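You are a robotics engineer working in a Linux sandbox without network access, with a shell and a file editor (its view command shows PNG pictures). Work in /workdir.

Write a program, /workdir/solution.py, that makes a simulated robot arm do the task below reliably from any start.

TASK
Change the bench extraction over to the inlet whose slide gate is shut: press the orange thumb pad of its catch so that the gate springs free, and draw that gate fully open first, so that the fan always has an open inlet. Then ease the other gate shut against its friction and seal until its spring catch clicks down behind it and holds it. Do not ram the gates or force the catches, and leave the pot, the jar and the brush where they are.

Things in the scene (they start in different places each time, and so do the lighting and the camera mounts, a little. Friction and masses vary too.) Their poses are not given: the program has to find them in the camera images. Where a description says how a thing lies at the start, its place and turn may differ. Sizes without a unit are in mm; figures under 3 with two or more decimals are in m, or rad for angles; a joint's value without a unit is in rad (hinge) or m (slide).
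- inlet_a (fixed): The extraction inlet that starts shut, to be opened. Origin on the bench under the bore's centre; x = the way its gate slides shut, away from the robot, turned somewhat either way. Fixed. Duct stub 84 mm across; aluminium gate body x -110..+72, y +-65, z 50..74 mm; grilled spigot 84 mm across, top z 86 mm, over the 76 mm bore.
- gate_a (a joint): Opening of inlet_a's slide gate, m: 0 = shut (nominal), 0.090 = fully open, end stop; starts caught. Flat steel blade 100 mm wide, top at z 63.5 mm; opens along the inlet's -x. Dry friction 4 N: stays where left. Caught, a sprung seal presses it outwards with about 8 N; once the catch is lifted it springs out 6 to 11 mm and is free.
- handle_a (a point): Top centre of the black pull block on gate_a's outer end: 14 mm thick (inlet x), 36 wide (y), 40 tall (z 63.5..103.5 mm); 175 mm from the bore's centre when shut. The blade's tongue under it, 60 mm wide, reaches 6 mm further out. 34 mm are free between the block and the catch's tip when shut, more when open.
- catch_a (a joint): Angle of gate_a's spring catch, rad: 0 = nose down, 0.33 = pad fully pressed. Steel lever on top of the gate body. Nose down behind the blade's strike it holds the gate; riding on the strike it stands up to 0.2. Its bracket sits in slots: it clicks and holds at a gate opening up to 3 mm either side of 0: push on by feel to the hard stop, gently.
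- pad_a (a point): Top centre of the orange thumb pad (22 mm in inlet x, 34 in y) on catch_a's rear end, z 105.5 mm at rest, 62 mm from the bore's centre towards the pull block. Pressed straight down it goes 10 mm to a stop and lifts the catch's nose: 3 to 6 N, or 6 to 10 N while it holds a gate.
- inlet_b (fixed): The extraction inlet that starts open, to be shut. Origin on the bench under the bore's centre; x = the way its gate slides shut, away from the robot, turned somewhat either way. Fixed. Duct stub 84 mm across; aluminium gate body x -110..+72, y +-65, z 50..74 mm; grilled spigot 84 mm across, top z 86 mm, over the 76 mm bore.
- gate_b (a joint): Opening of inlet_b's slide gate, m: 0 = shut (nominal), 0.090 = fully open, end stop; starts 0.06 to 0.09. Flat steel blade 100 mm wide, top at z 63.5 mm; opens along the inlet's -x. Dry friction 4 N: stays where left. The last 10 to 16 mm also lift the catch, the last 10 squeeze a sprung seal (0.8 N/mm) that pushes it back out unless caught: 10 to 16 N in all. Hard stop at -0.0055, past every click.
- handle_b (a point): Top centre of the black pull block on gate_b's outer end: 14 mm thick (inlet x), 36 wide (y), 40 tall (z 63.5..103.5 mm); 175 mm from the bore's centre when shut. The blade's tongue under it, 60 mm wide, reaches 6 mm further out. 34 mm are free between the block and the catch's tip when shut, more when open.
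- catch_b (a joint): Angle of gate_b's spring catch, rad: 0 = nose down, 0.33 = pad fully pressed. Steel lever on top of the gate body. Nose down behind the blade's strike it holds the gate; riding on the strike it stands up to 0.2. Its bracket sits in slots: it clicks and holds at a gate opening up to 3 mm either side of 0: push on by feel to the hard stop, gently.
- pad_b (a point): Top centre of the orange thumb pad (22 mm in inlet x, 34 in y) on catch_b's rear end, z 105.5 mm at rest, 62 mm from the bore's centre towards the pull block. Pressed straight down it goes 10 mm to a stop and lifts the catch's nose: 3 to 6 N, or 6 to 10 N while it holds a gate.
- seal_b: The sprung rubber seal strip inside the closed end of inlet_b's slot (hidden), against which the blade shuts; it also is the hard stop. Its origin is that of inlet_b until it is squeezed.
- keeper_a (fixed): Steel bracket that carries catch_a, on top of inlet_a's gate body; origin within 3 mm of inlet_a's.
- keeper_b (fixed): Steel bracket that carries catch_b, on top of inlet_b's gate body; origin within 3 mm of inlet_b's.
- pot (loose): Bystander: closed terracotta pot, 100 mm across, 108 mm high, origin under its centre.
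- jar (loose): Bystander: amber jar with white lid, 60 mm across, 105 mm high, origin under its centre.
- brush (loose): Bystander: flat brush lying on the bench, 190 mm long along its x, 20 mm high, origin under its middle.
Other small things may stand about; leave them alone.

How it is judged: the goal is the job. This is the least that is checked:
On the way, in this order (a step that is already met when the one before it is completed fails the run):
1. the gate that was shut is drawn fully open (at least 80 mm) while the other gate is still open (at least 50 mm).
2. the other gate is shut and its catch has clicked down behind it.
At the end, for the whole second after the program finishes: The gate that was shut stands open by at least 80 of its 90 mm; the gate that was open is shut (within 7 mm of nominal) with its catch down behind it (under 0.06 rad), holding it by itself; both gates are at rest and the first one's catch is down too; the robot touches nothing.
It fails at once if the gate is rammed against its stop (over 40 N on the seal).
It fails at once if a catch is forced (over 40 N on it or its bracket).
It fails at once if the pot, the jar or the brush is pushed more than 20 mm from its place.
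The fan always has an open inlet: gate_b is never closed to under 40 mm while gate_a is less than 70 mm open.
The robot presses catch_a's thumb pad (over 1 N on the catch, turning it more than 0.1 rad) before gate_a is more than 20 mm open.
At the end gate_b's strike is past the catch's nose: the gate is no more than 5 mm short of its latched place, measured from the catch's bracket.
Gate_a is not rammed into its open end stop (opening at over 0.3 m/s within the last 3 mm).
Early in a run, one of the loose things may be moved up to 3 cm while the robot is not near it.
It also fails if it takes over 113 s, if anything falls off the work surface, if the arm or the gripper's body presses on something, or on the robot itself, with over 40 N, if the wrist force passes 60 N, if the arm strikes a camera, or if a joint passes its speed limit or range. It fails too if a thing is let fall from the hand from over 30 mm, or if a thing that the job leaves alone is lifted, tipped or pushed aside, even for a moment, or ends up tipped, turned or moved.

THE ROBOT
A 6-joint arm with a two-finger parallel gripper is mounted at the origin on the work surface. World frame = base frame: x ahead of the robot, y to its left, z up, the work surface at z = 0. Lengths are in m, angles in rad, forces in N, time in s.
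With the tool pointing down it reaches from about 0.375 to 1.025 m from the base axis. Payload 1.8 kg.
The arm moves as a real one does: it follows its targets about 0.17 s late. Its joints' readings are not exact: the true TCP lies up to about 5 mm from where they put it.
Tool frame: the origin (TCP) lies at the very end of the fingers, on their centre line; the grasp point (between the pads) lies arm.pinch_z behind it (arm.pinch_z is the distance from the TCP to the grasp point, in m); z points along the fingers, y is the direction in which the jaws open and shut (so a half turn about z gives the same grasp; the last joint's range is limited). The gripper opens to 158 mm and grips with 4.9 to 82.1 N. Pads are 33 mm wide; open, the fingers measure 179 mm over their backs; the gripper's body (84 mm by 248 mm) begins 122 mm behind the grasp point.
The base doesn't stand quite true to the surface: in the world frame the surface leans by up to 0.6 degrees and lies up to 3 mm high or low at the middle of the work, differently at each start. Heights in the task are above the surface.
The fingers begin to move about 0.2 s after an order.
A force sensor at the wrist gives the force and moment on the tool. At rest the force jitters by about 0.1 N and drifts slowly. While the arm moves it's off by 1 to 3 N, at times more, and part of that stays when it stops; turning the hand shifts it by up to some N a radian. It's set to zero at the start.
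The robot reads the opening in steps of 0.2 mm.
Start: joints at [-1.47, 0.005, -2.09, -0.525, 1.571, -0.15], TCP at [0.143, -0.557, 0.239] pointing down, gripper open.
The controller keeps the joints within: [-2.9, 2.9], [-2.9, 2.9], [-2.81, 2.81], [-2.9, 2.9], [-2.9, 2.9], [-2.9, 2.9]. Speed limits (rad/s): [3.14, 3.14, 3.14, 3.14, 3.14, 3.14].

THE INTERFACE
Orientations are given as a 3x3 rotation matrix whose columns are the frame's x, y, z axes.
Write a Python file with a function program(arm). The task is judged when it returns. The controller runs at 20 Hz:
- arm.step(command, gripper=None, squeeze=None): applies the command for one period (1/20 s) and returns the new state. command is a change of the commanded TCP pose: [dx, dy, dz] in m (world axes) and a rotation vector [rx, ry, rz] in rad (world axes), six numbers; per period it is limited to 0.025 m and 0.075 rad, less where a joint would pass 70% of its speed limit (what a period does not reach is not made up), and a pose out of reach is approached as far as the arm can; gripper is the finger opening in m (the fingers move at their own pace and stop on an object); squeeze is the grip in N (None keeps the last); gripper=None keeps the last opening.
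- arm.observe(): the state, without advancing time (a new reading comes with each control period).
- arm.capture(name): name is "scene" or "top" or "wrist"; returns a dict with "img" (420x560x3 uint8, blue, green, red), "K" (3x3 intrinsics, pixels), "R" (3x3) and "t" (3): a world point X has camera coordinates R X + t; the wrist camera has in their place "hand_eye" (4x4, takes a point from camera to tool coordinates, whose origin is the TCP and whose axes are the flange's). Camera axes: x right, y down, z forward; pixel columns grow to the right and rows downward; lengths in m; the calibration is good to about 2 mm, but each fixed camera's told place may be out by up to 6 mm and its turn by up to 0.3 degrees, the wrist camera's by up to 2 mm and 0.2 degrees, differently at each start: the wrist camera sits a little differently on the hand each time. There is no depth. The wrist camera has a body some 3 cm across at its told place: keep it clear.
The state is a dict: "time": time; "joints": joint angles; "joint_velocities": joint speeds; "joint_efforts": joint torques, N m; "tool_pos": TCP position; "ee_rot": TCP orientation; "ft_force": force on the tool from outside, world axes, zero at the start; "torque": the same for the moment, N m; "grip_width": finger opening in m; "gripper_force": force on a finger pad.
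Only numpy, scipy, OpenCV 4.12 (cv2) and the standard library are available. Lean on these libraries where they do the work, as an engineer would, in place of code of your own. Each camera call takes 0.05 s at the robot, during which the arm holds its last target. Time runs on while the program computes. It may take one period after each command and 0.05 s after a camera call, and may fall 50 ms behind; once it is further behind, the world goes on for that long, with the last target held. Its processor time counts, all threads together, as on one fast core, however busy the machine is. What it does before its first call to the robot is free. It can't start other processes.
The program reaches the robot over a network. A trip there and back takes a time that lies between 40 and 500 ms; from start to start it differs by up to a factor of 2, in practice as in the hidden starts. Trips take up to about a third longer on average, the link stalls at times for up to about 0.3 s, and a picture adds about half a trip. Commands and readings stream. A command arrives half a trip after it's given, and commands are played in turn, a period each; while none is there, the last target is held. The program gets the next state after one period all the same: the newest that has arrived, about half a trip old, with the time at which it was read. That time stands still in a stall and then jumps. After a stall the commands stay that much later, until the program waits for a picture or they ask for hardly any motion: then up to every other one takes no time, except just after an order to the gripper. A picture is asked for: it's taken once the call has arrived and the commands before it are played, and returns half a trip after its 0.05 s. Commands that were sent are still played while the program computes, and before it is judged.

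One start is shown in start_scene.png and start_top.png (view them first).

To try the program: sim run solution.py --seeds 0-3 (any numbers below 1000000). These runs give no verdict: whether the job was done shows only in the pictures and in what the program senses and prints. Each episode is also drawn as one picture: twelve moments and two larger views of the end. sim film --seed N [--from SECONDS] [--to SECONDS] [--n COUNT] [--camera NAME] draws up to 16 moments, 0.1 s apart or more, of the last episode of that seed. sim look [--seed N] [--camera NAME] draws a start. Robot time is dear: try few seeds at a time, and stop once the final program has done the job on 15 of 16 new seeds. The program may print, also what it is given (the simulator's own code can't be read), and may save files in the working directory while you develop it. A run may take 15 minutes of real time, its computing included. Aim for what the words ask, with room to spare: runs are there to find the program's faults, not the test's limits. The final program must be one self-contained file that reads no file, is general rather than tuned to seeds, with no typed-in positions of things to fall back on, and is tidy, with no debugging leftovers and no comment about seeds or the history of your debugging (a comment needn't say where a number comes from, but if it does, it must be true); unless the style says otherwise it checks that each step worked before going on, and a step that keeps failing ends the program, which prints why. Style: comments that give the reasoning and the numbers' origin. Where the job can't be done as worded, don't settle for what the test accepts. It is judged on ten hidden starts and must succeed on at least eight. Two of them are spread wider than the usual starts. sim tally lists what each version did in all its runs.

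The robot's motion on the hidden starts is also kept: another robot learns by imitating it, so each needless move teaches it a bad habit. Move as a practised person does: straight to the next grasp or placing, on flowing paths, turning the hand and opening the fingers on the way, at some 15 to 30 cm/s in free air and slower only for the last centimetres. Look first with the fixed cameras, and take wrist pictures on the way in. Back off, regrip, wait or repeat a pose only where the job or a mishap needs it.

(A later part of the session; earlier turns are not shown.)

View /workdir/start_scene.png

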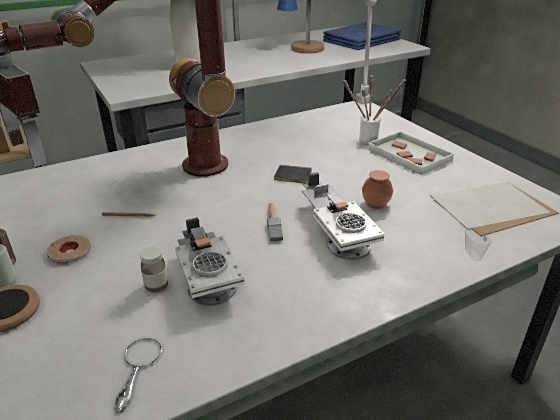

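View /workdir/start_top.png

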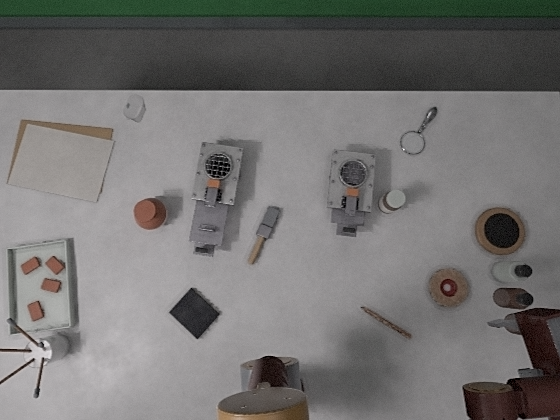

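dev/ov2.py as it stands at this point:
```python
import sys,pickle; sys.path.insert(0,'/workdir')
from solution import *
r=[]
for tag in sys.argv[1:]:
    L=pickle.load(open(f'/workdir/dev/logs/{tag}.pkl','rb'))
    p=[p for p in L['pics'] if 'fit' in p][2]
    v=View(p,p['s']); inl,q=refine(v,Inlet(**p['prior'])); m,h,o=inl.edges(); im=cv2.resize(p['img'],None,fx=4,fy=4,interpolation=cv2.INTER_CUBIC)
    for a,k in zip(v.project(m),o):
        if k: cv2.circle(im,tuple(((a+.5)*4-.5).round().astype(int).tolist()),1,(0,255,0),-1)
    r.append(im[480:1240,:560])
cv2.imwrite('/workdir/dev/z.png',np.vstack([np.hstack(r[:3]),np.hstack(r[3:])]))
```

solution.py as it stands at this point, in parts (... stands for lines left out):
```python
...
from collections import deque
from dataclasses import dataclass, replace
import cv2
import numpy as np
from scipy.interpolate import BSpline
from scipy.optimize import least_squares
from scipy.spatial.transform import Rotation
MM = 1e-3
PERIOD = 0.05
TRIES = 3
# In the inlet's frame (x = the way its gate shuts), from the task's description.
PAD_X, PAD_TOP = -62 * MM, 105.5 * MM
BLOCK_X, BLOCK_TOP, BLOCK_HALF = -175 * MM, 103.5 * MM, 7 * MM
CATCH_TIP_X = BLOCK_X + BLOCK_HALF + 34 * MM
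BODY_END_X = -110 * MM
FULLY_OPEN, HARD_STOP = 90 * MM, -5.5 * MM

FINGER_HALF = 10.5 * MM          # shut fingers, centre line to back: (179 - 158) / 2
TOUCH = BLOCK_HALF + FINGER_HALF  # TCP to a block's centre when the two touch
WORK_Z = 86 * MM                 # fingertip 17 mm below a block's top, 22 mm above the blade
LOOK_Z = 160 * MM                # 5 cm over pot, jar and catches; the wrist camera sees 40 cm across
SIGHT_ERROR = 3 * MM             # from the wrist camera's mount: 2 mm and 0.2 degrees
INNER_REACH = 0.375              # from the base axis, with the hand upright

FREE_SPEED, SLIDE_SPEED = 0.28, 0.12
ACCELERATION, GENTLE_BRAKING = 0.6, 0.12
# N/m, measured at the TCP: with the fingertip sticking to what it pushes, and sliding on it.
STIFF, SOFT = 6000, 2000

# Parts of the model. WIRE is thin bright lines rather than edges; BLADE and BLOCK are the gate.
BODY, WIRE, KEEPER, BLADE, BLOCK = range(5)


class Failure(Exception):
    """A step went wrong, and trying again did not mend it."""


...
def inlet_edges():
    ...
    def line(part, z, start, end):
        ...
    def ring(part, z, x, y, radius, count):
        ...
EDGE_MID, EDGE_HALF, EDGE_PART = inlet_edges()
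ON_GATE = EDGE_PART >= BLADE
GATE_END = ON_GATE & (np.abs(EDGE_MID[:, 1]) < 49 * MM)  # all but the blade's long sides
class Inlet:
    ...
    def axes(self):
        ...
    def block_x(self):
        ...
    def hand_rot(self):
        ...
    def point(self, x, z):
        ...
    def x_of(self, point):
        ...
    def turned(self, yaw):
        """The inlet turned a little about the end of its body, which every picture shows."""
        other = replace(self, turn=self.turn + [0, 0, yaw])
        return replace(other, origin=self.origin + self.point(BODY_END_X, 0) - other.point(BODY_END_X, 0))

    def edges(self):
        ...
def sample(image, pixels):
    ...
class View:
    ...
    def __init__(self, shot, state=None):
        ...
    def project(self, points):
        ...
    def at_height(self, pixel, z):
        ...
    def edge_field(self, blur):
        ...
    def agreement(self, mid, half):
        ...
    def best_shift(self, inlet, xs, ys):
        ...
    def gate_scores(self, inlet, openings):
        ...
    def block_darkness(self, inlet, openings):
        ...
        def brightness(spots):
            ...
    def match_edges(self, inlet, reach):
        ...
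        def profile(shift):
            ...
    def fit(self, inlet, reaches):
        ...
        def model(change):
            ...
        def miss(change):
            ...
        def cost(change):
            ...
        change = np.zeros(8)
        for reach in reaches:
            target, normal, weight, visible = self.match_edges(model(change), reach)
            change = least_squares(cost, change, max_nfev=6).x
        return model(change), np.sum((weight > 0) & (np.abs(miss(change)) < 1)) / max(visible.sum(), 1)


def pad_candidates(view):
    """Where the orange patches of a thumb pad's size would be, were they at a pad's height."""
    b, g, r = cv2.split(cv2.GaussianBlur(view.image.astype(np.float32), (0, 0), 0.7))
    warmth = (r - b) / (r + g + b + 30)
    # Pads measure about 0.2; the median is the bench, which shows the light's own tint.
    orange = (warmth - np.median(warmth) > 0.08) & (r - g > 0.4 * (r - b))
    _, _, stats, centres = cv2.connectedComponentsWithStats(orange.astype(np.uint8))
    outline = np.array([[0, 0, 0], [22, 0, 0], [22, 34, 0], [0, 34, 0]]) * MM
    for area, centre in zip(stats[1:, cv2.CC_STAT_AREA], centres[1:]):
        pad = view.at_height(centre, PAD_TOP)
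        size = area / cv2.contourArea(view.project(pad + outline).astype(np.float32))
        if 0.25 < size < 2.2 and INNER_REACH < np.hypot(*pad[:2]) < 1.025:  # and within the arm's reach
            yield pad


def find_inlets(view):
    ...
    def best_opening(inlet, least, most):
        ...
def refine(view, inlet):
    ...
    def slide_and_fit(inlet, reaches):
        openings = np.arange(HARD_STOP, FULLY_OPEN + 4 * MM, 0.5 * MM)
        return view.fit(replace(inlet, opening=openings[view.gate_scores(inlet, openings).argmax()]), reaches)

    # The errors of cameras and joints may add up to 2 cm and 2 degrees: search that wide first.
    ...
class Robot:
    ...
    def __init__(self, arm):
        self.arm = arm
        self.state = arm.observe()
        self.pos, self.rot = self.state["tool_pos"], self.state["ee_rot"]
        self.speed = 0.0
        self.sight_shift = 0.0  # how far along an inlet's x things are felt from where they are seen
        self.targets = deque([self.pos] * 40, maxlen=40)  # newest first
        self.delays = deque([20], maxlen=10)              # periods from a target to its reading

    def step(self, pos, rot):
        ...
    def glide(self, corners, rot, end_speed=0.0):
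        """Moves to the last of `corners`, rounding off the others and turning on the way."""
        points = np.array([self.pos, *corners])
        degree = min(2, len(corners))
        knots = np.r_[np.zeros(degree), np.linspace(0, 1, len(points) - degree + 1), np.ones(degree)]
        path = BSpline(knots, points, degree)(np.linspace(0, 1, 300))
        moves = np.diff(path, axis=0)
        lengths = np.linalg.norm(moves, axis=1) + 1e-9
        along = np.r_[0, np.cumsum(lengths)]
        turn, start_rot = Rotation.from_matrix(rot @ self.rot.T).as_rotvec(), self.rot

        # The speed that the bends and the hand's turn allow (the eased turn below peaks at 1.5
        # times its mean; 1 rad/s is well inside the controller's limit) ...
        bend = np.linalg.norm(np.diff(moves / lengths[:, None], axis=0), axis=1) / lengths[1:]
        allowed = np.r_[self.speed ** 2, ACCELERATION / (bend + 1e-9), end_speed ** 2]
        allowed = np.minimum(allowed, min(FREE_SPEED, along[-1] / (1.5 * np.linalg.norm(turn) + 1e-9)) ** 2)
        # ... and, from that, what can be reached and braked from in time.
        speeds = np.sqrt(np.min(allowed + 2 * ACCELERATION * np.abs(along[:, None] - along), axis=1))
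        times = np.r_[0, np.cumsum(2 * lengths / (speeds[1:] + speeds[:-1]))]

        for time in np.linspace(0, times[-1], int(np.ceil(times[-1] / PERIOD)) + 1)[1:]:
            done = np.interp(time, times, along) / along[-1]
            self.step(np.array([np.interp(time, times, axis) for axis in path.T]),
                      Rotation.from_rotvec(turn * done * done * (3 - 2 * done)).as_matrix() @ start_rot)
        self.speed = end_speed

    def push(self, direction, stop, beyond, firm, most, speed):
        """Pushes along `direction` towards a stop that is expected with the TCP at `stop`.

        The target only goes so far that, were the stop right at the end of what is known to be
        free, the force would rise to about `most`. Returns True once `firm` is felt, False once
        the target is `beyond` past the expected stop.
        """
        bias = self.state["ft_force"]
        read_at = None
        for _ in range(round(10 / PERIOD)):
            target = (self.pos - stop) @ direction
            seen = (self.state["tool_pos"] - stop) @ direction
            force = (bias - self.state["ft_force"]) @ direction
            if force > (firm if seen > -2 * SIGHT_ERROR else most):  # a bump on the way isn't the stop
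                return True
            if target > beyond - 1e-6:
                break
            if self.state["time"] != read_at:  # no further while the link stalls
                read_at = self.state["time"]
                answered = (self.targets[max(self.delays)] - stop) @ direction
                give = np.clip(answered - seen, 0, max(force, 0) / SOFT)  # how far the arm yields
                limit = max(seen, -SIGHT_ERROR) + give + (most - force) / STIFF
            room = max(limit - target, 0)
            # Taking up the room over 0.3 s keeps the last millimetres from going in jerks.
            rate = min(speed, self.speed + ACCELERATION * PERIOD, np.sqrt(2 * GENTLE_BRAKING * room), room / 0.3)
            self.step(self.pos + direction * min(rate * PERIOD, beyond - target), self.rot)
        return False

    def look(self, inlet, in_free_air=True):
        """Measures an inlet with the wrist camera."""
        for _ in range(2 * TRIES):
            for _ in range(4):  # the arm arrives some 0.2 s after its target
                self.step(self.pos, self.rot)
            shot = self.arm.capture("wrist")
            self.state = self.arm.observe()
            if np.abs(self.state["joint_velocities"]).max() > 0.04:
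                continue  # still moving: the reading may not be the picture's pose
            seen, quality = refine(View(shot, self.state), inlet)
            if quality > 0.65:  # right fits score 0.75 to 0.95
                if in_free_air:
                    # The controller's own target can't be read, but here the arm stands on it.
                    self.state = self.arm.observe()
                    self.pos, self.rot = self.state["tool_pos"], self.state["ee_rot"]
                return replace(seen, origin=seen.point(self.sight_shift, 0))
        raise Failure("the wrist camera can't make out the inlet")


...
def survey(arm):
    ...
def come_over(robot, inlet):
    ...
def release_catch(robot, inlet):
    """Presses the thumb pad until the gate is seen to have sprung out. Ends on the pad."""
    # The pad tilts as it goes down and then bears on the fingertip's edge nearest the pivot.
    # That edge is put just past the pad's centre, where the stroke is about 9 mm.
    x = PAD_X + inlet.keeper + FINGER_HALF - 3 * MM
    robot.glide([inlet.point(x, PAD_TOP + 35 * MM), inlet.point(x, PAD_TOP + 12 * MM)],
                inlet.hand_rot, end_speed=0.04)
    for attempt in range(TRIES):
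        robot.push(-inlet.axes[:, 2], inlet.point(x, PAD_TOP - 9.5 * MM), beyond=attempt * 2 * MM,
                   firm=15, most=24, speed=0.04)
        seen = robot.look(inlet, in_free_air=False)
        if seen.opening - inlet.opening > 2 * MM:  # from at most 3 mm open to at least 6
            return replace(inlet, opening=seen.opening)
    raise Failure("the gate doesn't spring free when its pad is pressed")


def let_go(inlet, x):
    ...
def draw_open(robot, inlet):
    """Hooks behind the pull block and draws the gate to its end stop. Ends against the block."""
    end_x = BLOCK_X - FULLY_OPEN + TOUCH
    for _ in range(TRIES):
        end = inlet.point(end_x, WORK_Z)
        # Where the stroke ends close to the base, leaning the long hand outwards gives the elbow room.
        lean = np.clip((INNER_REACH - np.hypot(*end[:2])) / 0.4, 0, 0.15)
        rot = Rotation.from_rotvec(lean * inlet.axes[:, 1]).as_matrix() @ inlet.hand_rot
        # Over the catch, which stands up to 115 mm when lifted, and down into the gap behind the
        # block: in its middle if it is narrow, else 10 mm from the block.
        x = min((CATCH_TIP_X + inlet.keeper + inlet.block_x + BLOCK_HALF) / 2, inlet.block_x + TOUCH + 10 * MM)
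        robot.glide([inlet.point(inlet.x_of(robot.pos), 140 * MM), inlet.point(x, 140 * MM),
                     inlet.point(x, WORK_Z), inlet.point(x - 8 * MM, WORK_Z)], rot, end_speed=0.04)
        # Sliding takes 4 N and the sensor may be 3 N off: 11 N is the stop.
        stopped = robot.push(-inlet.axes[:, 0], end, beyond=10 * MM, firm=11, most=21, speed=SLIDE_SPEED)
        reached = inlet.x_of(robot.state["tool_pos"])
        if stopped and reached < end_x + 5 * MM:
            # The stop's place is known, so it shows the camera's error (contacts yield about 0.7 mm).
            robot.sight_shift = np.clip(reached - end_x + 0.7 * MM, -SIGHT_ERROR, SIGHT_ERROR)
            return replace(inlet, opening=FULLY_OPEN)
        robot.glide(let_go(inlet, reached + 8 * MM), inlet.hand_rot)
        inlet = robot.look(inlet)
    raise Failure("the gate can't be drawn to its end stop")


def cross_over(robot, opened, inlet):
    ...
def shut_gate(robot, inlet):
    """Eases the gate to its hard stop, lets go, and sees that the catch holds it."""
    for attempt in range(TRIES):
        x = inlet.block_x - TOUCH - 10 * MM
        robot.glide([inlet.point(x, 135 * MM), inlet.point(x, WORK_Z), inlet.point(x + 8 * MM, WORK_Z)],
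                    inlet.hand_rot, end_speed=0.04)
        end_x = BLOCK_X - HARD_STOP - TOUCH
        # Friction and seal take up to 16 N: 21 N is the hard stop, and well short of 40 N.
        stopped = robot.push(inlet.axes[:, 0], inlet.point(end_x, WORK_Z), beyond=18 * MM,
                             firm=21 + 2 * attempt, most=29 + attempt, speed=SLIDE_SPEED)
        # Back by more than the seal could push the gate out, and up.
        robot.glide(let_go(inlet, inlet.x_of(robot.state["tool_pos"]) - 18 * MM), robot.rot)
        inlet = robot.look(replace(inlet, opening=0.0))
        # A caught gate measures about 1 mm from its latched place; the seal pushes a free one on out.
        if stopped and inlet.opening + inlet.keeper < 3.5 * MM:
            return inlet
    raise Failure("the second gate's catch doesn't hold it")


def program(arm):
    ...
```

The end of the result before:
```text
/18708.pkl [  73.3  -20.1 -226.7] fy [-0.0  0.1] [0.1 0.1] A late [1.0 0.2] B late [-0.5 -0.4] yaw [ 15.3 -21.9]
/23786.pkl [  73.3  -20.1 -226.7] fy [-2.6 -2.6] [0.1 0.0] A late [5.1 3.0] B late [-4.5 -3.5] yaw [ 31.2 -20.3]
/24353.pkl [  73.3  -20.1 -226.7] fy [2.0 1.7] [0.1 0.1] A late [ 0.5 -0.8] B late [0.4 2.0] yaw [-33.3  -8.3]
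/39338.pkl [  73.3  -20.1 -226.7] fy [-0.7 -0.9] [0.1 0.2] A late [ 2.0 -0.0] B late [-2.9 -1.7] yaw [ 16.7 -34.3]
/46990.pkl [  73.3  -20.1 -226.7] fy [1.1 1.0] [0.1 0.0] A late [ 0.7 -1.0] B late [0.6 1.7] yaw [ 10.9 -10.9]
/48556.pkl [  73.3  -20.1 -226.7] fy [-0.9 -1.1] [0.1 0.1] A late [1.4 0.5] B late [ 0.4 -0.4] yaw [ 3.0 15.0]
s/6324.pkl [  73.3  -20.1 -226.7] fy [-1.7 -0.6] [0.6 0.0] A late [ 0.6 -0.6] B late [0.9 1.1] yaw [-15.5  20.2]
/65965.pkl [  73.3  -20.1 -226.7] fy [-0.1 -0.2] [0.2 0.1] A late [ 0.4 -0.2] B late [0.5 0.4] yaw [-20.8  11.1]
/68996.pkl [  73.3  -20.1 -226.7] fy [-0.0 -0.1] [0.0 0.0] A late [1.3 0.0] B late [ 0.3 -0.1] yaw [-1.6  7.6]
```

```bash
cd /workdir; python3 - <<'E'
s=open('solution.py').read()
def rep(a,b,n=1):
    global s
    assert s.count(a)==n,(a,s.count(a)); s=s.replace(a,b)
def between(a,b,new):
    global s
    i=s.index(a); j=s.index(b,i); s=s[:i]+new+s[j:]
between("FINGER_HALF = 10.5","# Parts of the model",'''FINGER_HALF = 10.5 * MM           # shut fingers, centre line to back: (179 - 158) / 2
TOUCH = BLOCK_HALF + FINGER_HALF  # TCP to a block's centre when the two touch
WORK_Z = 86 * MM                  # fingertip 17 mm below a block's top, 22 mm above the blade
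LOOK_Z = 160 * MM                 # 5 cm over pot, jar and catches; the wrist camera sees 40 cm across
SIGHT_ERROR = 2.5 * MM            # allowed for between where a stop is seen and where it is felt
INNER_REACH = 0.375               # from the base axis, with the hand upright

FREE_SPEED, SLIDE_SPEED, TOUCH_SPEED = 0.28, 0.12, 0.04  # m/s
ACCELERATION, GENTLE_BRAKING = 0.6, 0.12                 # m/s^2
# The arm's stiffness at the TCP in N/m, roughly as measured: with the fingertip sticking to
# what it pushes, and with the fingertip slipping on it.
STIFF, SOFT = 6000, 2000

''')
s=s.replace("end_speed=0.04","end_speed=TOUCH_SPEED").replace("most=24, speed=0.04","most=24, speed=TOUCH_SPEED")
rep('''def pad_candidates(view):''','''def finger_offset(view, state):
    """How far along the jaws the wrist camera misplaces things, judged by the fingers themselves.

    The seam between the shut fingers' dark pads lies at tool y = 0, wherever it seems to be.
    """
    ys = np.arange(-8, 8.1, 0.25) * MM
    across_seam = np.array([[[16 * MM, y, z] for y in ys] for z in np.arange(-33, -19) * MM])
    pixels = view.project(across_seam @ state["ee_rot"].T + state["tool_pos"])
    profile = sample(view.log, pixels)[..., 1].mean(axis=0)
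    darkness = np.maximum((profile.max() + profile.min()) / 2 - profile, 0)
    # The mount's 2 mm and 0.2 degrees can't make it more than this.
    return np.clip(np.average(ys, weights=darkness + 1e-9), -3.5 * MM, 3.5 * MM)


def pad_candidates(view):''')
rep("# Pads measure about 0.2; the median is the bench, which shows the light's own tint.","# Pads measured 0.11 (in glare) to 0.21 above the median, the bench in the light's own tint.")
rep("""        self.sight_shift = 0.0  # how far along an inlet's x things are felt from where they are seen
""","""        self.felt_shift = 0.0  # how far along an inlet's x things are felt from where they are seen
""")
between("            seen, quality = refine(View(shot","        raise Failure(\"the wrist",'''            view = View(shot, self.state)
            seen, quality = refine(view, inlet)
            if quality > 0.65:  # right fits score about 0.8 to 0.95
                # Tool y is the inlet's -x, so adding the fingers' offset takes it away.
                shift = finger_offset(view, self.state) + self.felt_shift
                if in_free_air:
                    # The controller's own target can't be read, but here the arm stands on it.
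                    self.state = self.arm.observe()
                    self.pos, self.rot = self.state["tool_pos"], self.state["ee_rot"]
                return replace(seen, origin=seen.point(shift, 0))
''')
rep("""            # The stop's place is known, so it shows the camera's error (contacts yield about 0.7 mm).
            robot.sight_shift = np.clip""","""            # The stop's place is known, so it shows what error is left (contacts yield about 0.7 mm).
            robot.felt_shift = np.clip""")
rep("""        openings = np.arange(HARD_STOP, FULLY_OPEN + 4 * MM, 0.5 * MM)
        return view.fit(replace(inlet, opening=openings[view.gate_scores(inlet, openings).argmax()]), reaches)
""","""        openings = np.arange(HARD_STOP, FULLY_OPEN + 4 * MM, 0.5 * MM)
        opening = openings[view.gate_scores(inlet, openings).argmax()]
        return view.fit(replace(inlet, opening=opening), reaches)
""")
rep("""        allowed = np.minimum(allowed, min(FREE_SPEED, along[-1] / (1.5 * np.linalg.norm(turn) + 1e-9)) ** 2)
""","""        cruise = min(FREE_SPEED, along[-1] / (1.5 * np.linalg.norm(turn) + 1e-9))
        allowed = np.minimum(allowed, cruise ** 2)
""")
rep("""            rate = min(speed, self.speed + ACCELERATION * PERIOD, np.sqrt(2 * GENTLE_BRAKING * room), room / 0.3)
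""","""            rate = min(speed, self.speed + ACCELERATION * PERIOD,
                       np.sqrt(2 * GENTLE_BRAKING * room), room / 0.3)
""")
rep("""        x = min((CATCH_TIP_X + inlet.keeper + inlet.block_x + BLOCK_HALF) / 2, inlet.block_x + TOUCH + 10 * MM)
        robot.glide([inlet.point(inlet.x_of(robot.pos), 140 * MM), inlet.point(x, 140 * MM),
                     inlet.point(x, WORK_Z), inlet.point(x - 8 * MM, WORK_Z)], rot, end_speed=TOUCH_SPEED)
""","""        gap_middle = (CATCH_TIP_X + inlet.keeper + inlet.block_x + BLOCK_HALF) / 2
        x = min(gap_middle, inlet.block_x + TOUCH + 10 * MM)
        corners = [(inlet.x_of(robot.pos), 140 * MM), (x, 140 * MM), (x, WORK_Z), (x - 8 * MM, WORK_Z)]
        robot.glide([inlet.point(*corner) for corner in corners], rot, end_speed=TOUCH_SPEED)
""")
rep("which stands up to 115 mm when lifted","which stands some 115 mm high when lifted")
rep("""        return replace(other, origin=self.origin + self.point(BODY_END_X, 0) - other.point(BODY_END_X, 0))
""","""        other.origin = self.origin + self.point(BODY_END_X, 0) - other.point(BODY_END_X, 0)
        return other
""")
rep("""    # That edge is put just past the pad's centre, where the stroke is about 9 mm.
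""","""    # That edge is put just past the pad's centre, where the stroke is a little under 10 mm.
""")
rep("""    for attempt in range(TRIES):
        robot.push(-inlet.axes[:, 2]""","""    for attempt in range(TRIES):
        # The pad takes up to 10 N, so 15 N is its stop; it frees the gate well before that.
        robot.push(-inlet.axes[:, 2]""")
open('solution.py','w').write(s)
E
awk 'length>105{print FILENAME": "FNR": "length}' solution.py; sed -n '/^def cross_over/,$p' solution.py
cat > dev/fault.py <<'E'

_push=Robot.push; _n=[0]
def _p(self,d,stop,beyond,firm,most,speed):
    _n[0]+=1
    if _n[0]==1: stop=stop-d*0.006           # press too shallow
    if _n[0]==4: stop,beyond=stop-d*0.04,0   # draw ends short
    if _n[0]==6: stop,beyond=stop-d*0.008,0  # push ends short of the click
    r=_push(self,d,stop,beyond,firm,most,speed); print('push',_n[0],d.round(1),r); return r
Robot.push=_p
E
cat solution.py dev/fault.py dev/wrap.py > dev/faulty.py; sim run dev/faulty.py --seeds 25 | tee dev/out.txt;  python3 dev/show.py $(grep -o 'log [0-9]*' dev/out.txt | cut -d' ' -f2)
```

```text
def cross_over(robot, opened, inlet):
    """Off the opened gate's block and across to just outside the other's."""
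    # From this far out the camera must be higher to see enough of the gate body.
    goal = inlet.point(inlet.block_x - TOUCH - 10 * MM, LOOK_Z + 25 * MM)
    robot.glide([*let_go(opened, opened.block_x + TOUCH + 10 * MM), goal], inlet.hand_rot)
    return robot.look(inlet)


def shut_gate(robot, inlet):
    """Eases the gate to its hard stop, lets go, and sees that the catch holds it."""
    for attempt in range(TRIES):
        x = inlet.block_x - TOUCH - 10 * MM
        robot.glide([inlet.point(x, 135 * MM), inlet.point(x, WORK_Z), inlet.point(x + 8 * MM, WORK_Z)],
                    inlet.hand_rot, end_speed=TOUCH_SPEED)
        end_x = BLOCK_X - HARD_STOP - TOUCH
        # Friction and seal take up to 16 N: 21 N is the hard stop, and well short of 40 N.
        stopped = robot.push(inlet.axes[:, 0], inlet.point(end_x, WORK_Z), beyond=18 * MM,
                             firm=21 + 2 * attempt, most=29 + attempt, speed=SLIDE_SPEED)
        # Back by more than the seal could push the gate out, and up.
        robot.glide(let_go(inlet, inlet.x_of(robot.state["tool_pos"]) - 18 * MM), robot.rot)
        inlet = robot.look(replace(inlet, opening=0.0))
        # A caught gate measures about 1 mm from its latched place; the seal pushes a free one on out.
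        if stopped and inlet.opening + inlet.keeper < 3.5 * MM:
            return inlet
    raise Failure("the second gate's catch doesn't hold it")


def program(arm):
    try:
        shut, opened = survey(arm)
        robot = Robot(arm)
        first = come_over(robot, shut)
        # The fixed camera is wrong in much the same way about both inlets.
        second = replace(opened, origin=opened.origin + first.origin - shut.origin)
        first = draw_open(robot, release_catch(robot, first))
        second = shut_gate(robot, cross_over(robot, first, second))
        print(f"Done: first gate at its end stop, second caught at {second.opening / MM:.1f} mm.")
    except Failure as reason:
        print(f"Stopped: {reason}.")
seed 25: ran (27.75 s, 0.59 s of it while the program computed)
  peaks (forces smoothed over 0.04 s; joint_speed as a share of its limit): {'wrist_N': 36.78, 'joint_speed': 0.34}
  printed:
    push 1 [-0.  0. -1.] False
    push 2 [-0.  0. -1.] False
    push 3 [-0.9  0.4  0. ] True
    push 4 [ 1.  0. -0.] False
    push 5 [ 1.  0. -0.] True
    Done: first gate at its end stop, second caught at 1.8 mm.
    log 47309
seed 25 drawn, picture: /workdir/pics/film_13_25.png
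1 run
== 47309
 pic top 0 0.39 jv 0.001
 pic wrist 65 4.29 jv 0.01 [577.6  26.9  -6.3] [  0.2   0.3 -22.3] g=2.9 k=-0.9 q=0.91 moved [ 5.3  2.4 -6.3]
 pic wrist 95 6.52 jv 0.001 [575.8  26.3  -4.9] [  0.3   0.6 -22.1] g=2.8 k=1.0 q=0.81 moved [ 0.7 -1.5  1.4]
 pic wrist 127 8.96 jv 0.001 [575.7  26.2  -4.6] [  0.2   0.5 -22.1] g=7.3 k=0.5 q=0.83 moved [ 0.6 -1.7  1.7]
 pic wrist 266 16.66 jv 0.006 [ 641.9 -279.6   -3.5] [0.1 0.1 1.1] g=77.1 k=-0.7 q=0.81 moved [ 1.6 -3.9  2.7]
 pic wrist 327 20.35 jv 0.013 [ 642.  -277.6   -3.4] [-0.1  0.1  0.8] g=35.6 k=-0.7 q=0.86 moved [2.1 1.9 0.1]
 pic wrist 429 26.18 jv 0.009 [ 641.1 -277.6   -4.6] [0.3 0.4 0.9] g=1.8 k=-0.7 q=0.93 moved [ 1.1  0.1 -1.2]
 min r 0.356 min q3 -2.73 q6 2.05
 push False t=5.0 n=14 Fmax=7.1 at x=-4.4 cmdmax=-6.0 |F|max=9.5 bias=-0.5
 push False t=6.7 n=28 Fmax=13.8 at x=-2.5 cmdmax=2.0 |F|max=19.2 bias=-5.3
 push True t=10.4 n=58 Fmax=18.9 at x=0.2 cmdmax=4.0 |F|max=28.4 bias=0.1
 push False t=17.6 n=18 Fmax=5.8 at x=-78.4 cmdmax=-40.0 |F|max=7.0 bias=-0.2
 push True t=21.3 n=61 Fmax=26.0 at x=-0.2 cmdmax=5.1 |F|max=37.2 bias=-0.7
```

```bash
cd /workdir; python3 - <<'E'
s=open('solution.py').read()
def rep(a,b,n=1):
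    global s
    assert s.count(a)==n,(a,s.count(a)); s=s.replace(a,b)
rep("""        bias = self.state["ft_force"]
""","")
rep("force = (bias - self","force = (self.no_load - self")
rep("""        self.speed = end_speed
""","""        self.speed = end_speed
        self.no_load = self.state["ft_force"]  # the sensor drifts; this reading is from free air
""")
rep("""        self.felt_shift = 0.0  #""","""        self.no_load = self.state["ft_force"]
        self.felt_shift = 0.0  #""")
open('solution.py','w').write(s)
E
cat > dev/fault.py <<'E'

_push=Robot.push; _n={}
def _p(self,d,stop,beyond,firm,most,speed):
    _n[firm]=_n.get(firm,0)+1
    if firm==11 and _n[firm]==1: stop,beyond=stop-d*0.04,0   # draw ends short
    if firm==21: stop,beyond=stop-d*0.006,0                  # push ends just short of the click
    r=_push(self,d,stop,beyond,firm,most,speed); print('push',firm,r); return r
Robot.push=_p
E
cat solution.py dev/fault.py dev/wrap.py > dev/faulty.py; sim run dev/faulty.py --seeds 26 | tee dev/out.txt;  python3 dev/show.py $(grep -o 'log [0-9]*' dev/out.txt | cut -d' ' -f2)
```

```text
seed 26: ran (29.09 s, 0.58 s of it while the program computed)
  peaks (forces smoothed over 0.04 s; joint_speed as a share of its limit): {'wrist_N': 41.0, 'joint_speed': 0.23}
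  printed:
    push 15 False
    push 11 False
    push 11 True
    push 21 False
    push 23 True
    Done: first gate at its end stop, second caught at -2.2 mm.
    log 30286
seed 26 drawn, picture: /workdir/pics/film_14_26.png
1 run
== 30286
 pic top 0 0.53 jv 0.001
 pic wrist 65 4.56 jv 0.007 [615.5  61.4  -7.3] [ 0.  -0.   9.9] g=2.1 k=-0.4 q=0.84 moved [ 8.5  5.1 -7.3]
 pic wrist 99 7.21 jv 0.001 [613.1  59.8  -6.7] [ 0.2 -0.3  9.9] g=7.7 k=3.5 q=0.89 moved [-1.  -1.4  0.6]
 pic wrist 175 11.86 jv 0.014 [612.2  59.9  -6.9] [ 0.1  0.3 10. ] g=48.0 k=-0.6 q=0.89 moved [-1.9 -1.3  0.4]
 pic wrist 276 17.88 jv 0.015 [ 677.2 -213.6   -4.9] [ 0.1  0.1 -0.9] g=67.5 k=3.0 q=0.90 moved [-0.2 -5.6  2.4]
 pic wrist 344 22.21 jv 0.009 [ 674.3 -209.8   -4.8] [ 0.5  0.5 -0.7] g=-0.0 k=3.9 q=0.82 moved [-2.8  3.8  0.1]
 pic wrist 432 27.47 jv 0.012 [ 673.1 -210.5   -4.3] [ 0.4  0.8 -0.8] g=-2.2 k=3.0 q=0.83 moved [-1.1 -0.7  0.5]
 min r 0.369 min q3 -2.72 q6 1.34
 push False t=5.3 n=17 Fmax=5.9 at x=-3.8 cmdmax=-0.0 |F|max=9.0 bias=-0.2
 push False t=8.7 n=27 Fmax=5.8 at x=-72.1 cmdmax=-40.0 |F|max=6.0 bias=0.2
 push True t=13.0 n=41 Fmax=18.7 at x=-0.7 cmdmax=2.0 |F|max=26.7 bias=-0.4
 push False t=18.9 n=25 Fmax=16.7 at x=-12.9 cmdmax=-6.0 |F|max=18.5 bias=1.0
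 push True t=23.1 n=48 Fmax=28.6 at x=-0.5 cmdmax=4.8 |F|max=41.1 bias=-0.8
```

```bash
cd /workdir; python3 - <<'E'
s=open('solution.py').read()
a="""        # A caught gate measures about 1 mm from its latched place; the seal pushes a free one on out.
        if stopped and inlet.opening + inlet.keeper < 3.5 * MM:"""
assert a in s
s=s.replace(a,"""        # Measured from the catch's bracket, a caught gate stands about 1 mm open, one with the
        # catch still riding on its strike about 4 mm or more.
        if stopped and inlet.opening + inlet.keeper < 2.5 * MM:""")
open('solution.py','w').write(s)
E
sim run solution.py --seeds 2000-2003; sim run solution.py --seeds 2004-2007
```

```text
seed 2000: ran (20.46 s, 0.42 s of it while the program computed)
  peaks (forces smoothed over 0.04 s; joint_speed as a share of its limit): {'wrist_N': 29.6, 'joint_speed': 0.35}
  printed:
    Done: first gate at its end stop, second caught at 2.6 mm.
seed 2001: ran (23.78 s, 0.42 s of it while the program computed)
  peaks (forces smoothed over 0.04 s; joint_speed as a share of its limit): {'wrist_N': 38.11, 'joint_speed': 0.25}
  printed:
    Done: first gate at its end stop, second caught at 3.9 mm.
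seed 2002: ran (22.57 s, 0.41 s of it while the program computed)
  peaks (forces smoothed over 0.04 s; joint_speed as a share of its limit): {'wrist_N': 32.23, 'joint_speed': 0.24}
  printed:
    Done: first gate at its end stop, second caught at 3.8 mm.
seed 2003: ran (24.4 s, 0.42 s of it while the program computed)
  peaks (forces smoothed over 0.04 s; joint_speed as a share of its limit): {'wrist_N': 31.2, 'joint_speed': 0.32}
  printed:
    Done: first gate at its end stop, second caught at 2.0 mm.
seed 2000 drawn, picture: /workdir/pics/film_18_2000.png
seed 2001 drawn, picture: /workdir/pics/film_18_2001.png
seed 2002 drawn, picture: /workdir/pics/film_18_2002.png
seed 2003 drawn, picture: /workdir/pics/film_18_2003.png
4 run
seed 2004: ran (22.84 s, 0.41 s of it while the program computed)
  peaks (forces smoothed over 0.04 s; joint_speed as a share of its limit): {'wrist_N': 34.97, 'joint_speed': 0.26}
  printed:
    Done: first gate at its end stop, second caught at 0.9 mm.
seed 2005: ran (26.18 s, 0.42 s of it while the program computed)
  peaks (forces smoothed over 0.04 s; joint_speed as a share of its limit): {'wrist_N': 34.28, 'joint_speed': 0.39}
  printed:
    Done: first gate at its end stop, second caught at -0.0 mm.
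seed 2006: ran (21.04 s, 0.39 s of it while the program computed)
  peaks (forces smoothed over 0.04 s; joint_speed as a share of its limit): {'wrist_N': 35.02, 'joint_speed': 0.22}
  printed:
    Done: first gate at its end stop, second caught at -1.3 mm.
seed 2007: ran (26.13 s, 0.43 s of it while the program computed)
  peaks (forces smoothed over 0.04 s; joint_speed as a share of its limit): {'wrist_N': 31.51, 'joint_speed': 0.44}
  printed:
    Done: first gate at its end stop, second caught at -2.0 mm.
seed 2004 drawn, picture: /workdir/pics/film_22_2004.png
seed 2005 drawn, picture: /workdir/pics/film_22_2005.png
seed 2006 drawn, picture: /workdir/pics/film_22_2006.png
seed 2007 drawn, picture: /workdir/pics/film_22_2007.png
4 run
```

```bash
cd /workdir; cat > dev/ends.py <<'E'
import sys,glob,cv2,numpy as np
r=[]
for s in range(int(sys.argv[1]),int(sys.argv[2])+1):
    im=cv2.imread(glob.glob(f'/workdir/pics/film_*_{s}.png')[-1])[675:]
    t=np.hstack([im[110:340,:380],im[100:330,700:1080]]); cv2.putText(t,str(s),(5,20),0,.6,(0,255,255),2); r.append(t)
cv2.imwrite('/workdir/dev/z.png',np.vstack([np.hstack(r[i:i+2]) for i in range(0,len(r),2)]))
E
python3 dev/ends.py 2000 2007; sim film --seed 2001 --from 5 --to 13 --n 16 --camera wrist
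```

View /workdir/dev/z.png

```text
picture: /workdir/pics/part_0_2001.png
```

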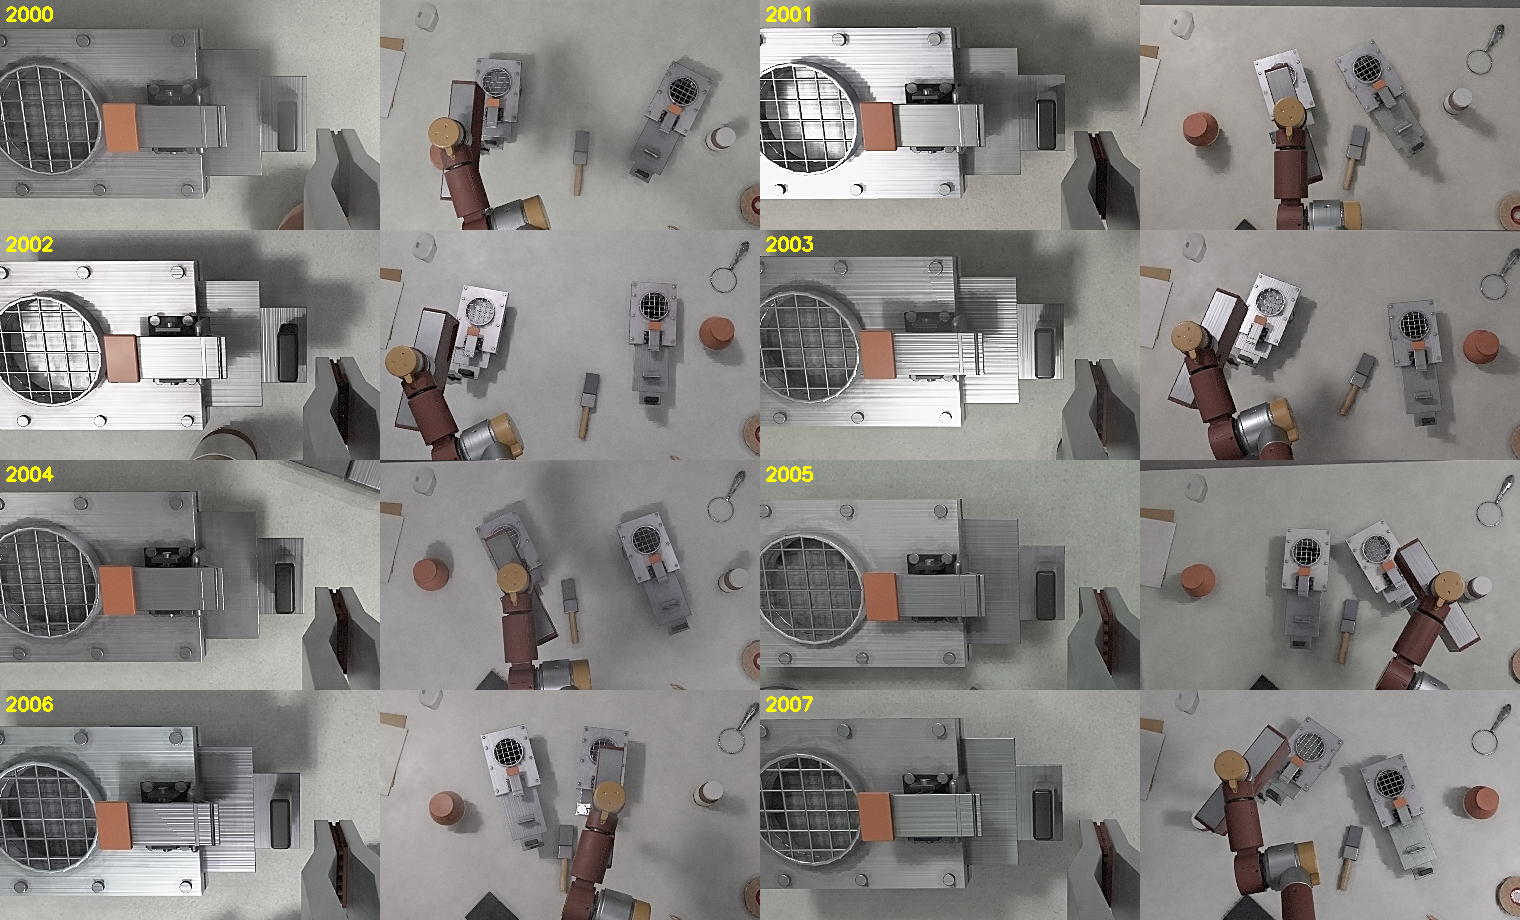

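```bash
cd /workdir; cat > dev/t12.py <<'E'
import sys,pickle,glob; sys.path.insert(0,'/workdir')
from solution import *
np.set_printoptions(precision=2, suppress=True, linewidth=250)
p=[p for p in pickle.load(open('dev/logs/6324.pkl','rb'))['pics'] if 'fit' in p][0]; s=p['s']
def prof(v):
    ys=np.arange(-8,8.1,.25)*MM; P=np.array([[[.016,y,z] for y in ys] for z in np.arange(-33,-19)*MM])
    return sample(v.log,v.project(P@s['ee_rot'].T+s['tool_pos']))[...,1].mean(0)
for f in sorted(glob.glob('pics/film_*_*.png')):
    im=cv2.imread(f)
    if im.shape[0]<1100: continue
    v=View(dict(p,img=cv2.resize(im[675:,:600],(560,420),interpolation=cv2.INTER_AREA)),s); q=prof(v)
    print(f,round(finger_offset(v,s)*1e3,1),'contrast',np.ptp(q).round(2),(q[::4]-q.max()) if np.ptp(q)<.6 else '')
E
python3 dev/t12.py
```

View /workdir/pics/part_0_2001.png

```text
pics/film_12_138.png -1.9 contrast 1.64 
pics/film_12_139.png -0.4 contrast 1.63 
pics/film_12_90.png 0.6 contrast 1.51 
pics/film_13_25.png -1.6 contrast 1.48 
pics/film_14_26.png -0.5 contrast 1.51 
pics/film_18_2000.png 0.4 contrast 0.47 [-0.03 -0.03 -0.02 -0.04 -0.05 -0.18 -0.45 -0.42 -0.45 -0.46 -0.46 -0.42 -0.17 -0.05 -0.02 -0.    0.  ]
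pics/film_18_2001.png -1.6 contrast 1.31 
pics/film_18_2002.png -0.0 contrast 1.41 
pics/film_18_2003.png -0.6 contrast 0.74 
pics/film_22_2004.png -0.3 contrast 1.38 
pics/film_22_2005.png 2.2 contrast 1.14 
pics/film_22_2006.png -1.1 contrast 1.6 
pics/film_22_2007.png 1.1 contrast 0.88 
pics/film_3_0.png 0.4 contrast 1.35 
pics/film_4_0.png 0.4 contrast 1.47 
pics/film_5_13.png 1.7 contrast 0.82 
pics/film_9_17.png 0.6 contrast 1.47 
pics/film_9_21.png 0.9 contrast 1.31 
pics/film_9_27.png 2.1 contrast 1.45 
pics/film_9_30.png -0.4 contrast 1.22
```

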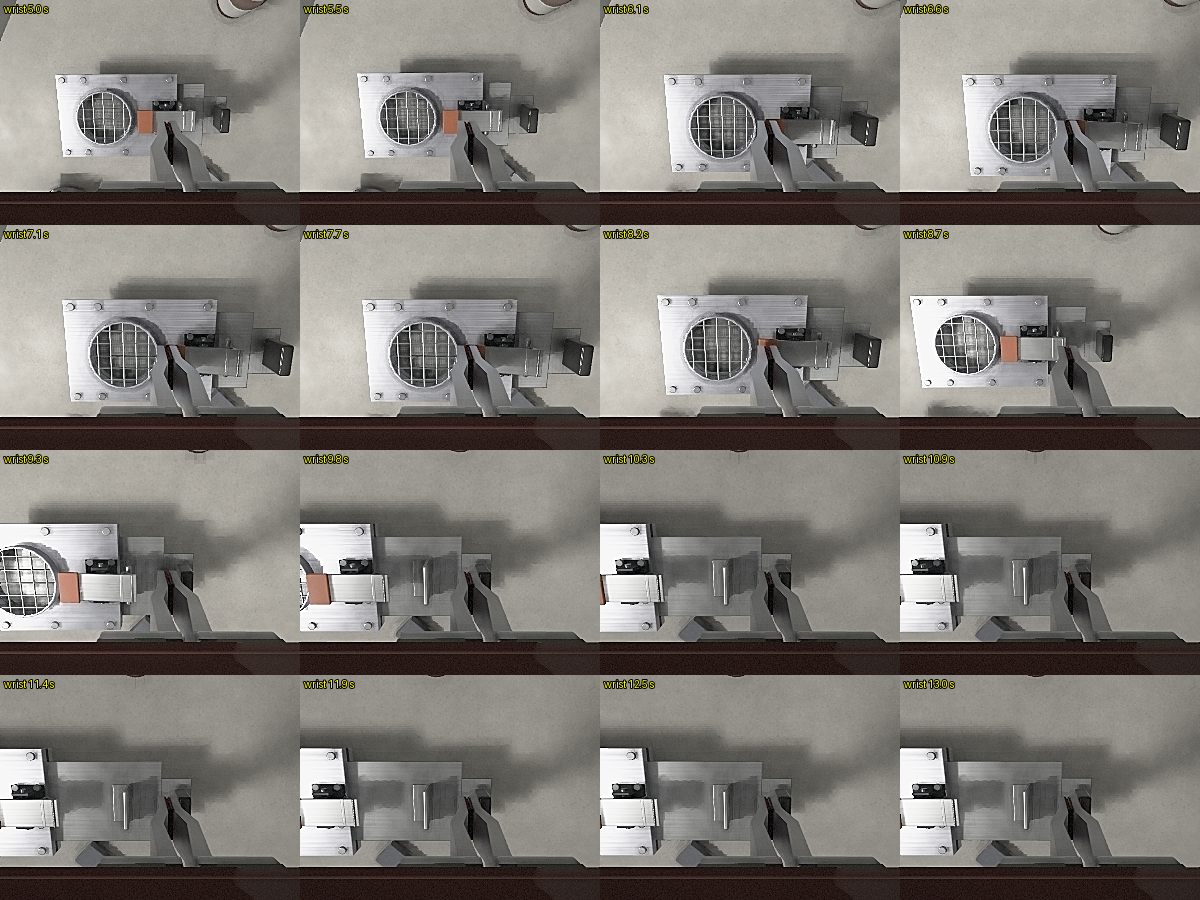

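```bash
cd /workdir; sim run solution.py --seeds 2008-2011 | grep -v drawn; sim run solution.py --seeds 2012-2015 | grep -v drawn; python3 dev/ends.py 2008 2015; sim tally
```

View /workdir/dev/z.png

```text
seed 2008: ran (21.0 s, 0.41 s of it while the program computed)
  peaks (forces smoothed over 0.04 s; joint_speed as a share of its limit): {'wrist_N': 34.59, 'joint_speed': 0.27}
  printed:
    Done: first gate at its end stop, second caught at 1.9 mm.
seed 2009: ran (22.38 s, 0.43 s of it while the program computed)
  peaks (forces smoothed over 0.04 s; joint_speed as a share of its limit): {'wrist_N': 34.96, 'joint_speed': 0.26}
  printed:
    Done: first gate at its end stop, second caught at 0.3 mm.
seed 2010: ran (23.02 s, 0.42 s of it while the program computed)
  peaks (forces smoothed over 0.04 s; joint_speed as a share of its limit): {'wrist_N': 34.81, 'joint_speed': 0.39}
  printed:
    Done: first gate at its end stop, second caught at 2.7 mm.
seed 2011: ran (19.82 s, 0.42 s of it while the program computed)
  peaks (forces smoothed over 0.04 s; joint_speed as a share of its limit): {'wrist_N': 36.69, 'joint_speed': 0.33}
  printed:
    Done: first gate at its end stop, second caught at -2.7 mm.
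4 run
seed 2012: ran (20.51 s, 0.42 s of it while the program computed)
  peaks (forces smoothed over 0.04 s; joint_speed as a share of its limit): {'wrist_N': 38.2, 'joint_speed': 0.27}
  printed:
    Done: first gate at its end stop, second caught at 1.4 mm.
seed 2013: ran (21.27 s, 0.41 s of it while the program computed)
  peaks (forces smoothed over 0.04 s; joint_speed as a share of its limit): {'wrist_N': 33.97, 'joint_speed': 0.26}
  printed:
    Done: first gate at its end stop, second caught at 1.7 mm.
seed 2014: ran (22.62 s, 0.42 s of it while the program computed)
  peaks (forces smoothed over 0.04 s; joint_speed as a share of its limit): {'wrist_N': 34.04, 'joint_speed': 0.27}
  printed:
    Done: first gate at its end stop, second caught at 3.4 mm.
seed 2015: ran (22.27 s, 0.42 s of it while the program computed)
  peaks (forces smoothed over 0.04 s; joint_speed as a share of its limit): {'wrist_N': 35.8, 'joint_speed': 0.28}
  printed:
    Done: first gate at its end stop, second caught at 4.8 mm.
4 run
version 1, dev/grab.py: 2 runs, on seeds 0-1; peak wrist force 1 N, highest fall 0 mm, largest shift of a thing to be left alone 0 mm
version 2, dev/exp0.py: 1 runs, on seeds 0; peak wrist force 47 N, highest fall 0 mm, largest shift of a thing to be left alone 0 mm
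version 3, dev/logged.py: 1 runs, on seeds 0; peak wrist force 39 N, highest fall 0 mm, largest shift of a thing to be left alone 0 mm
version 4, dev/logged.py: 1 runs, on seeds 13; peak wrist force 34 N, highest fall 0 mm, largest shift of a thing to be left alone 0 mm
version 5, dev/logged.py: 4 runs, on seeds 17,21,27,30; peak wrist force 38 N, highest fall 0 mm, largest shift of a thing to be left alone 0 mm
version 6, dev/logged.py: 3 runs, on seeds 90,138-139; peak wrist force 40 N, highest fall 0 mm, largest shift of a thing to be left alone 0 mm
version 7, dev/faulty.py: 1 runs, on seeds 25; peak wrist force 37 N, highest fall 0 mm, largest shift of a thing to be left alone 0 mm
version 8, dev/faulty.py: 1 runs, on seeds 26; peak wrist force 41 N, highest fall 0 mm, largest shift of a thing to be left alone 0 mm
version 9, solution.py as it stands: 16 runs, on seeds 2000-2015; peak wrist force 38 N, highest fall 0 mm, largest shift of a thing to be left alone 0 mm
```

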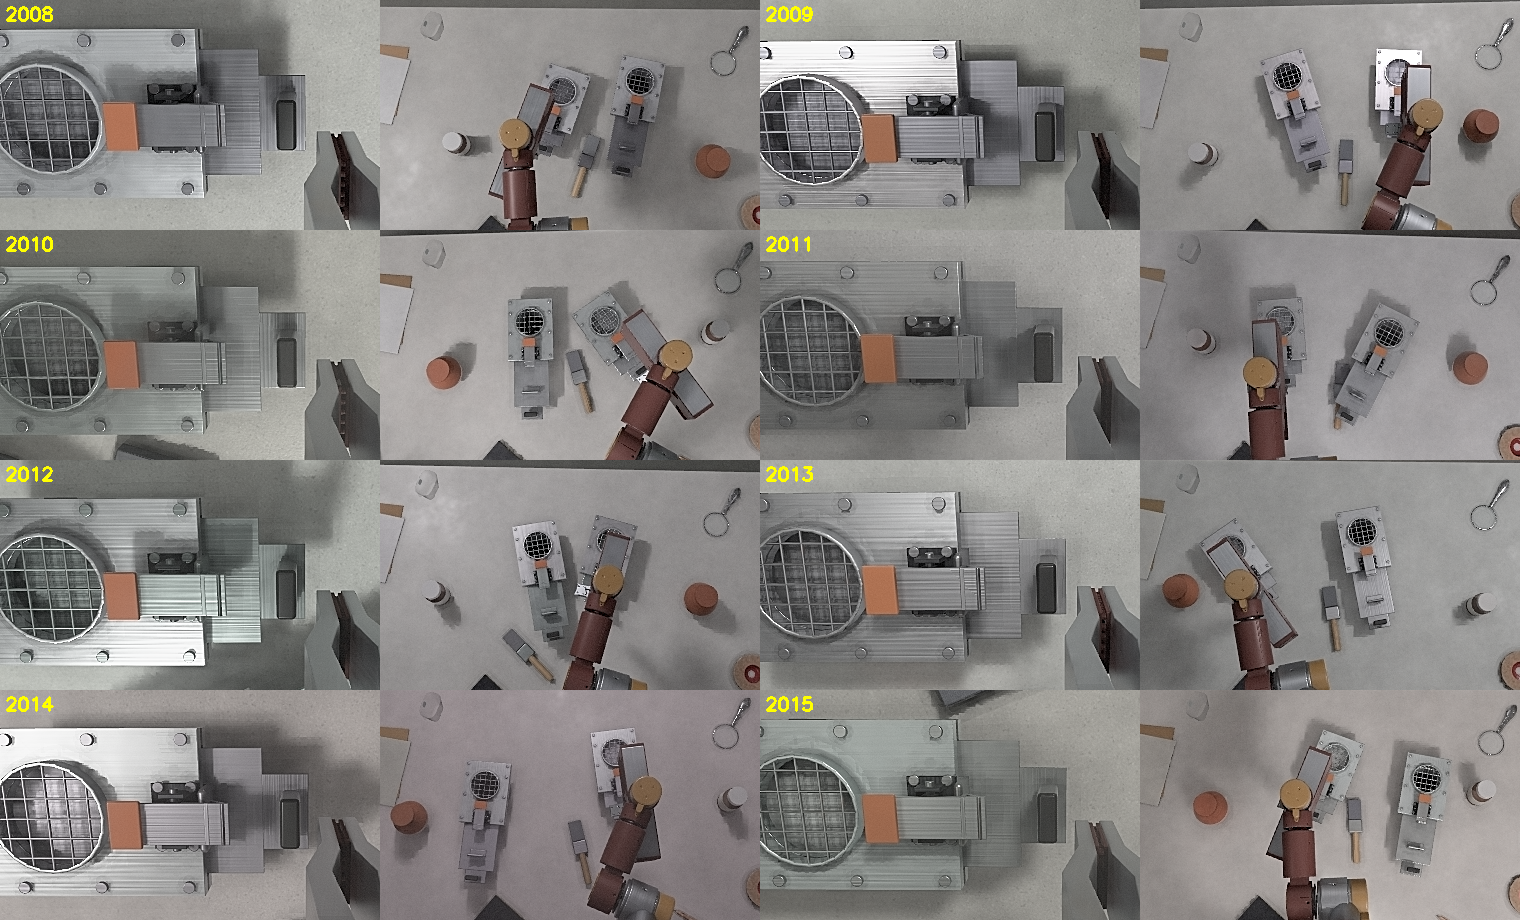

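```bash
cd /workdir; grep -n -i -E 'seed|debug|pickle|open\(|SC\b|SW\b|print' solution.py; python3 - <<'E'
import ast,collections
t=ast.parse(open('solution.py').read()); c=collections.Counter(n.id for n in ast.walk(t) if isinstance(n,ast.Name))
print('used once:',[k for k,v in c.items() if v==1 and k.isupper()])
E
wc -l solution.py; rm -rf __pycache__
```

```text
498:def draw_open(robot, inlet):
559:        first = draw_open(robot, release_catch(robot, first))
561:        print(f"Done: first gate at its end stop, second caught at {second.opening / MM:.1f} mm.")
563:        print(f"Stopped: {reason}.")
used once: []
563 solution.py
```

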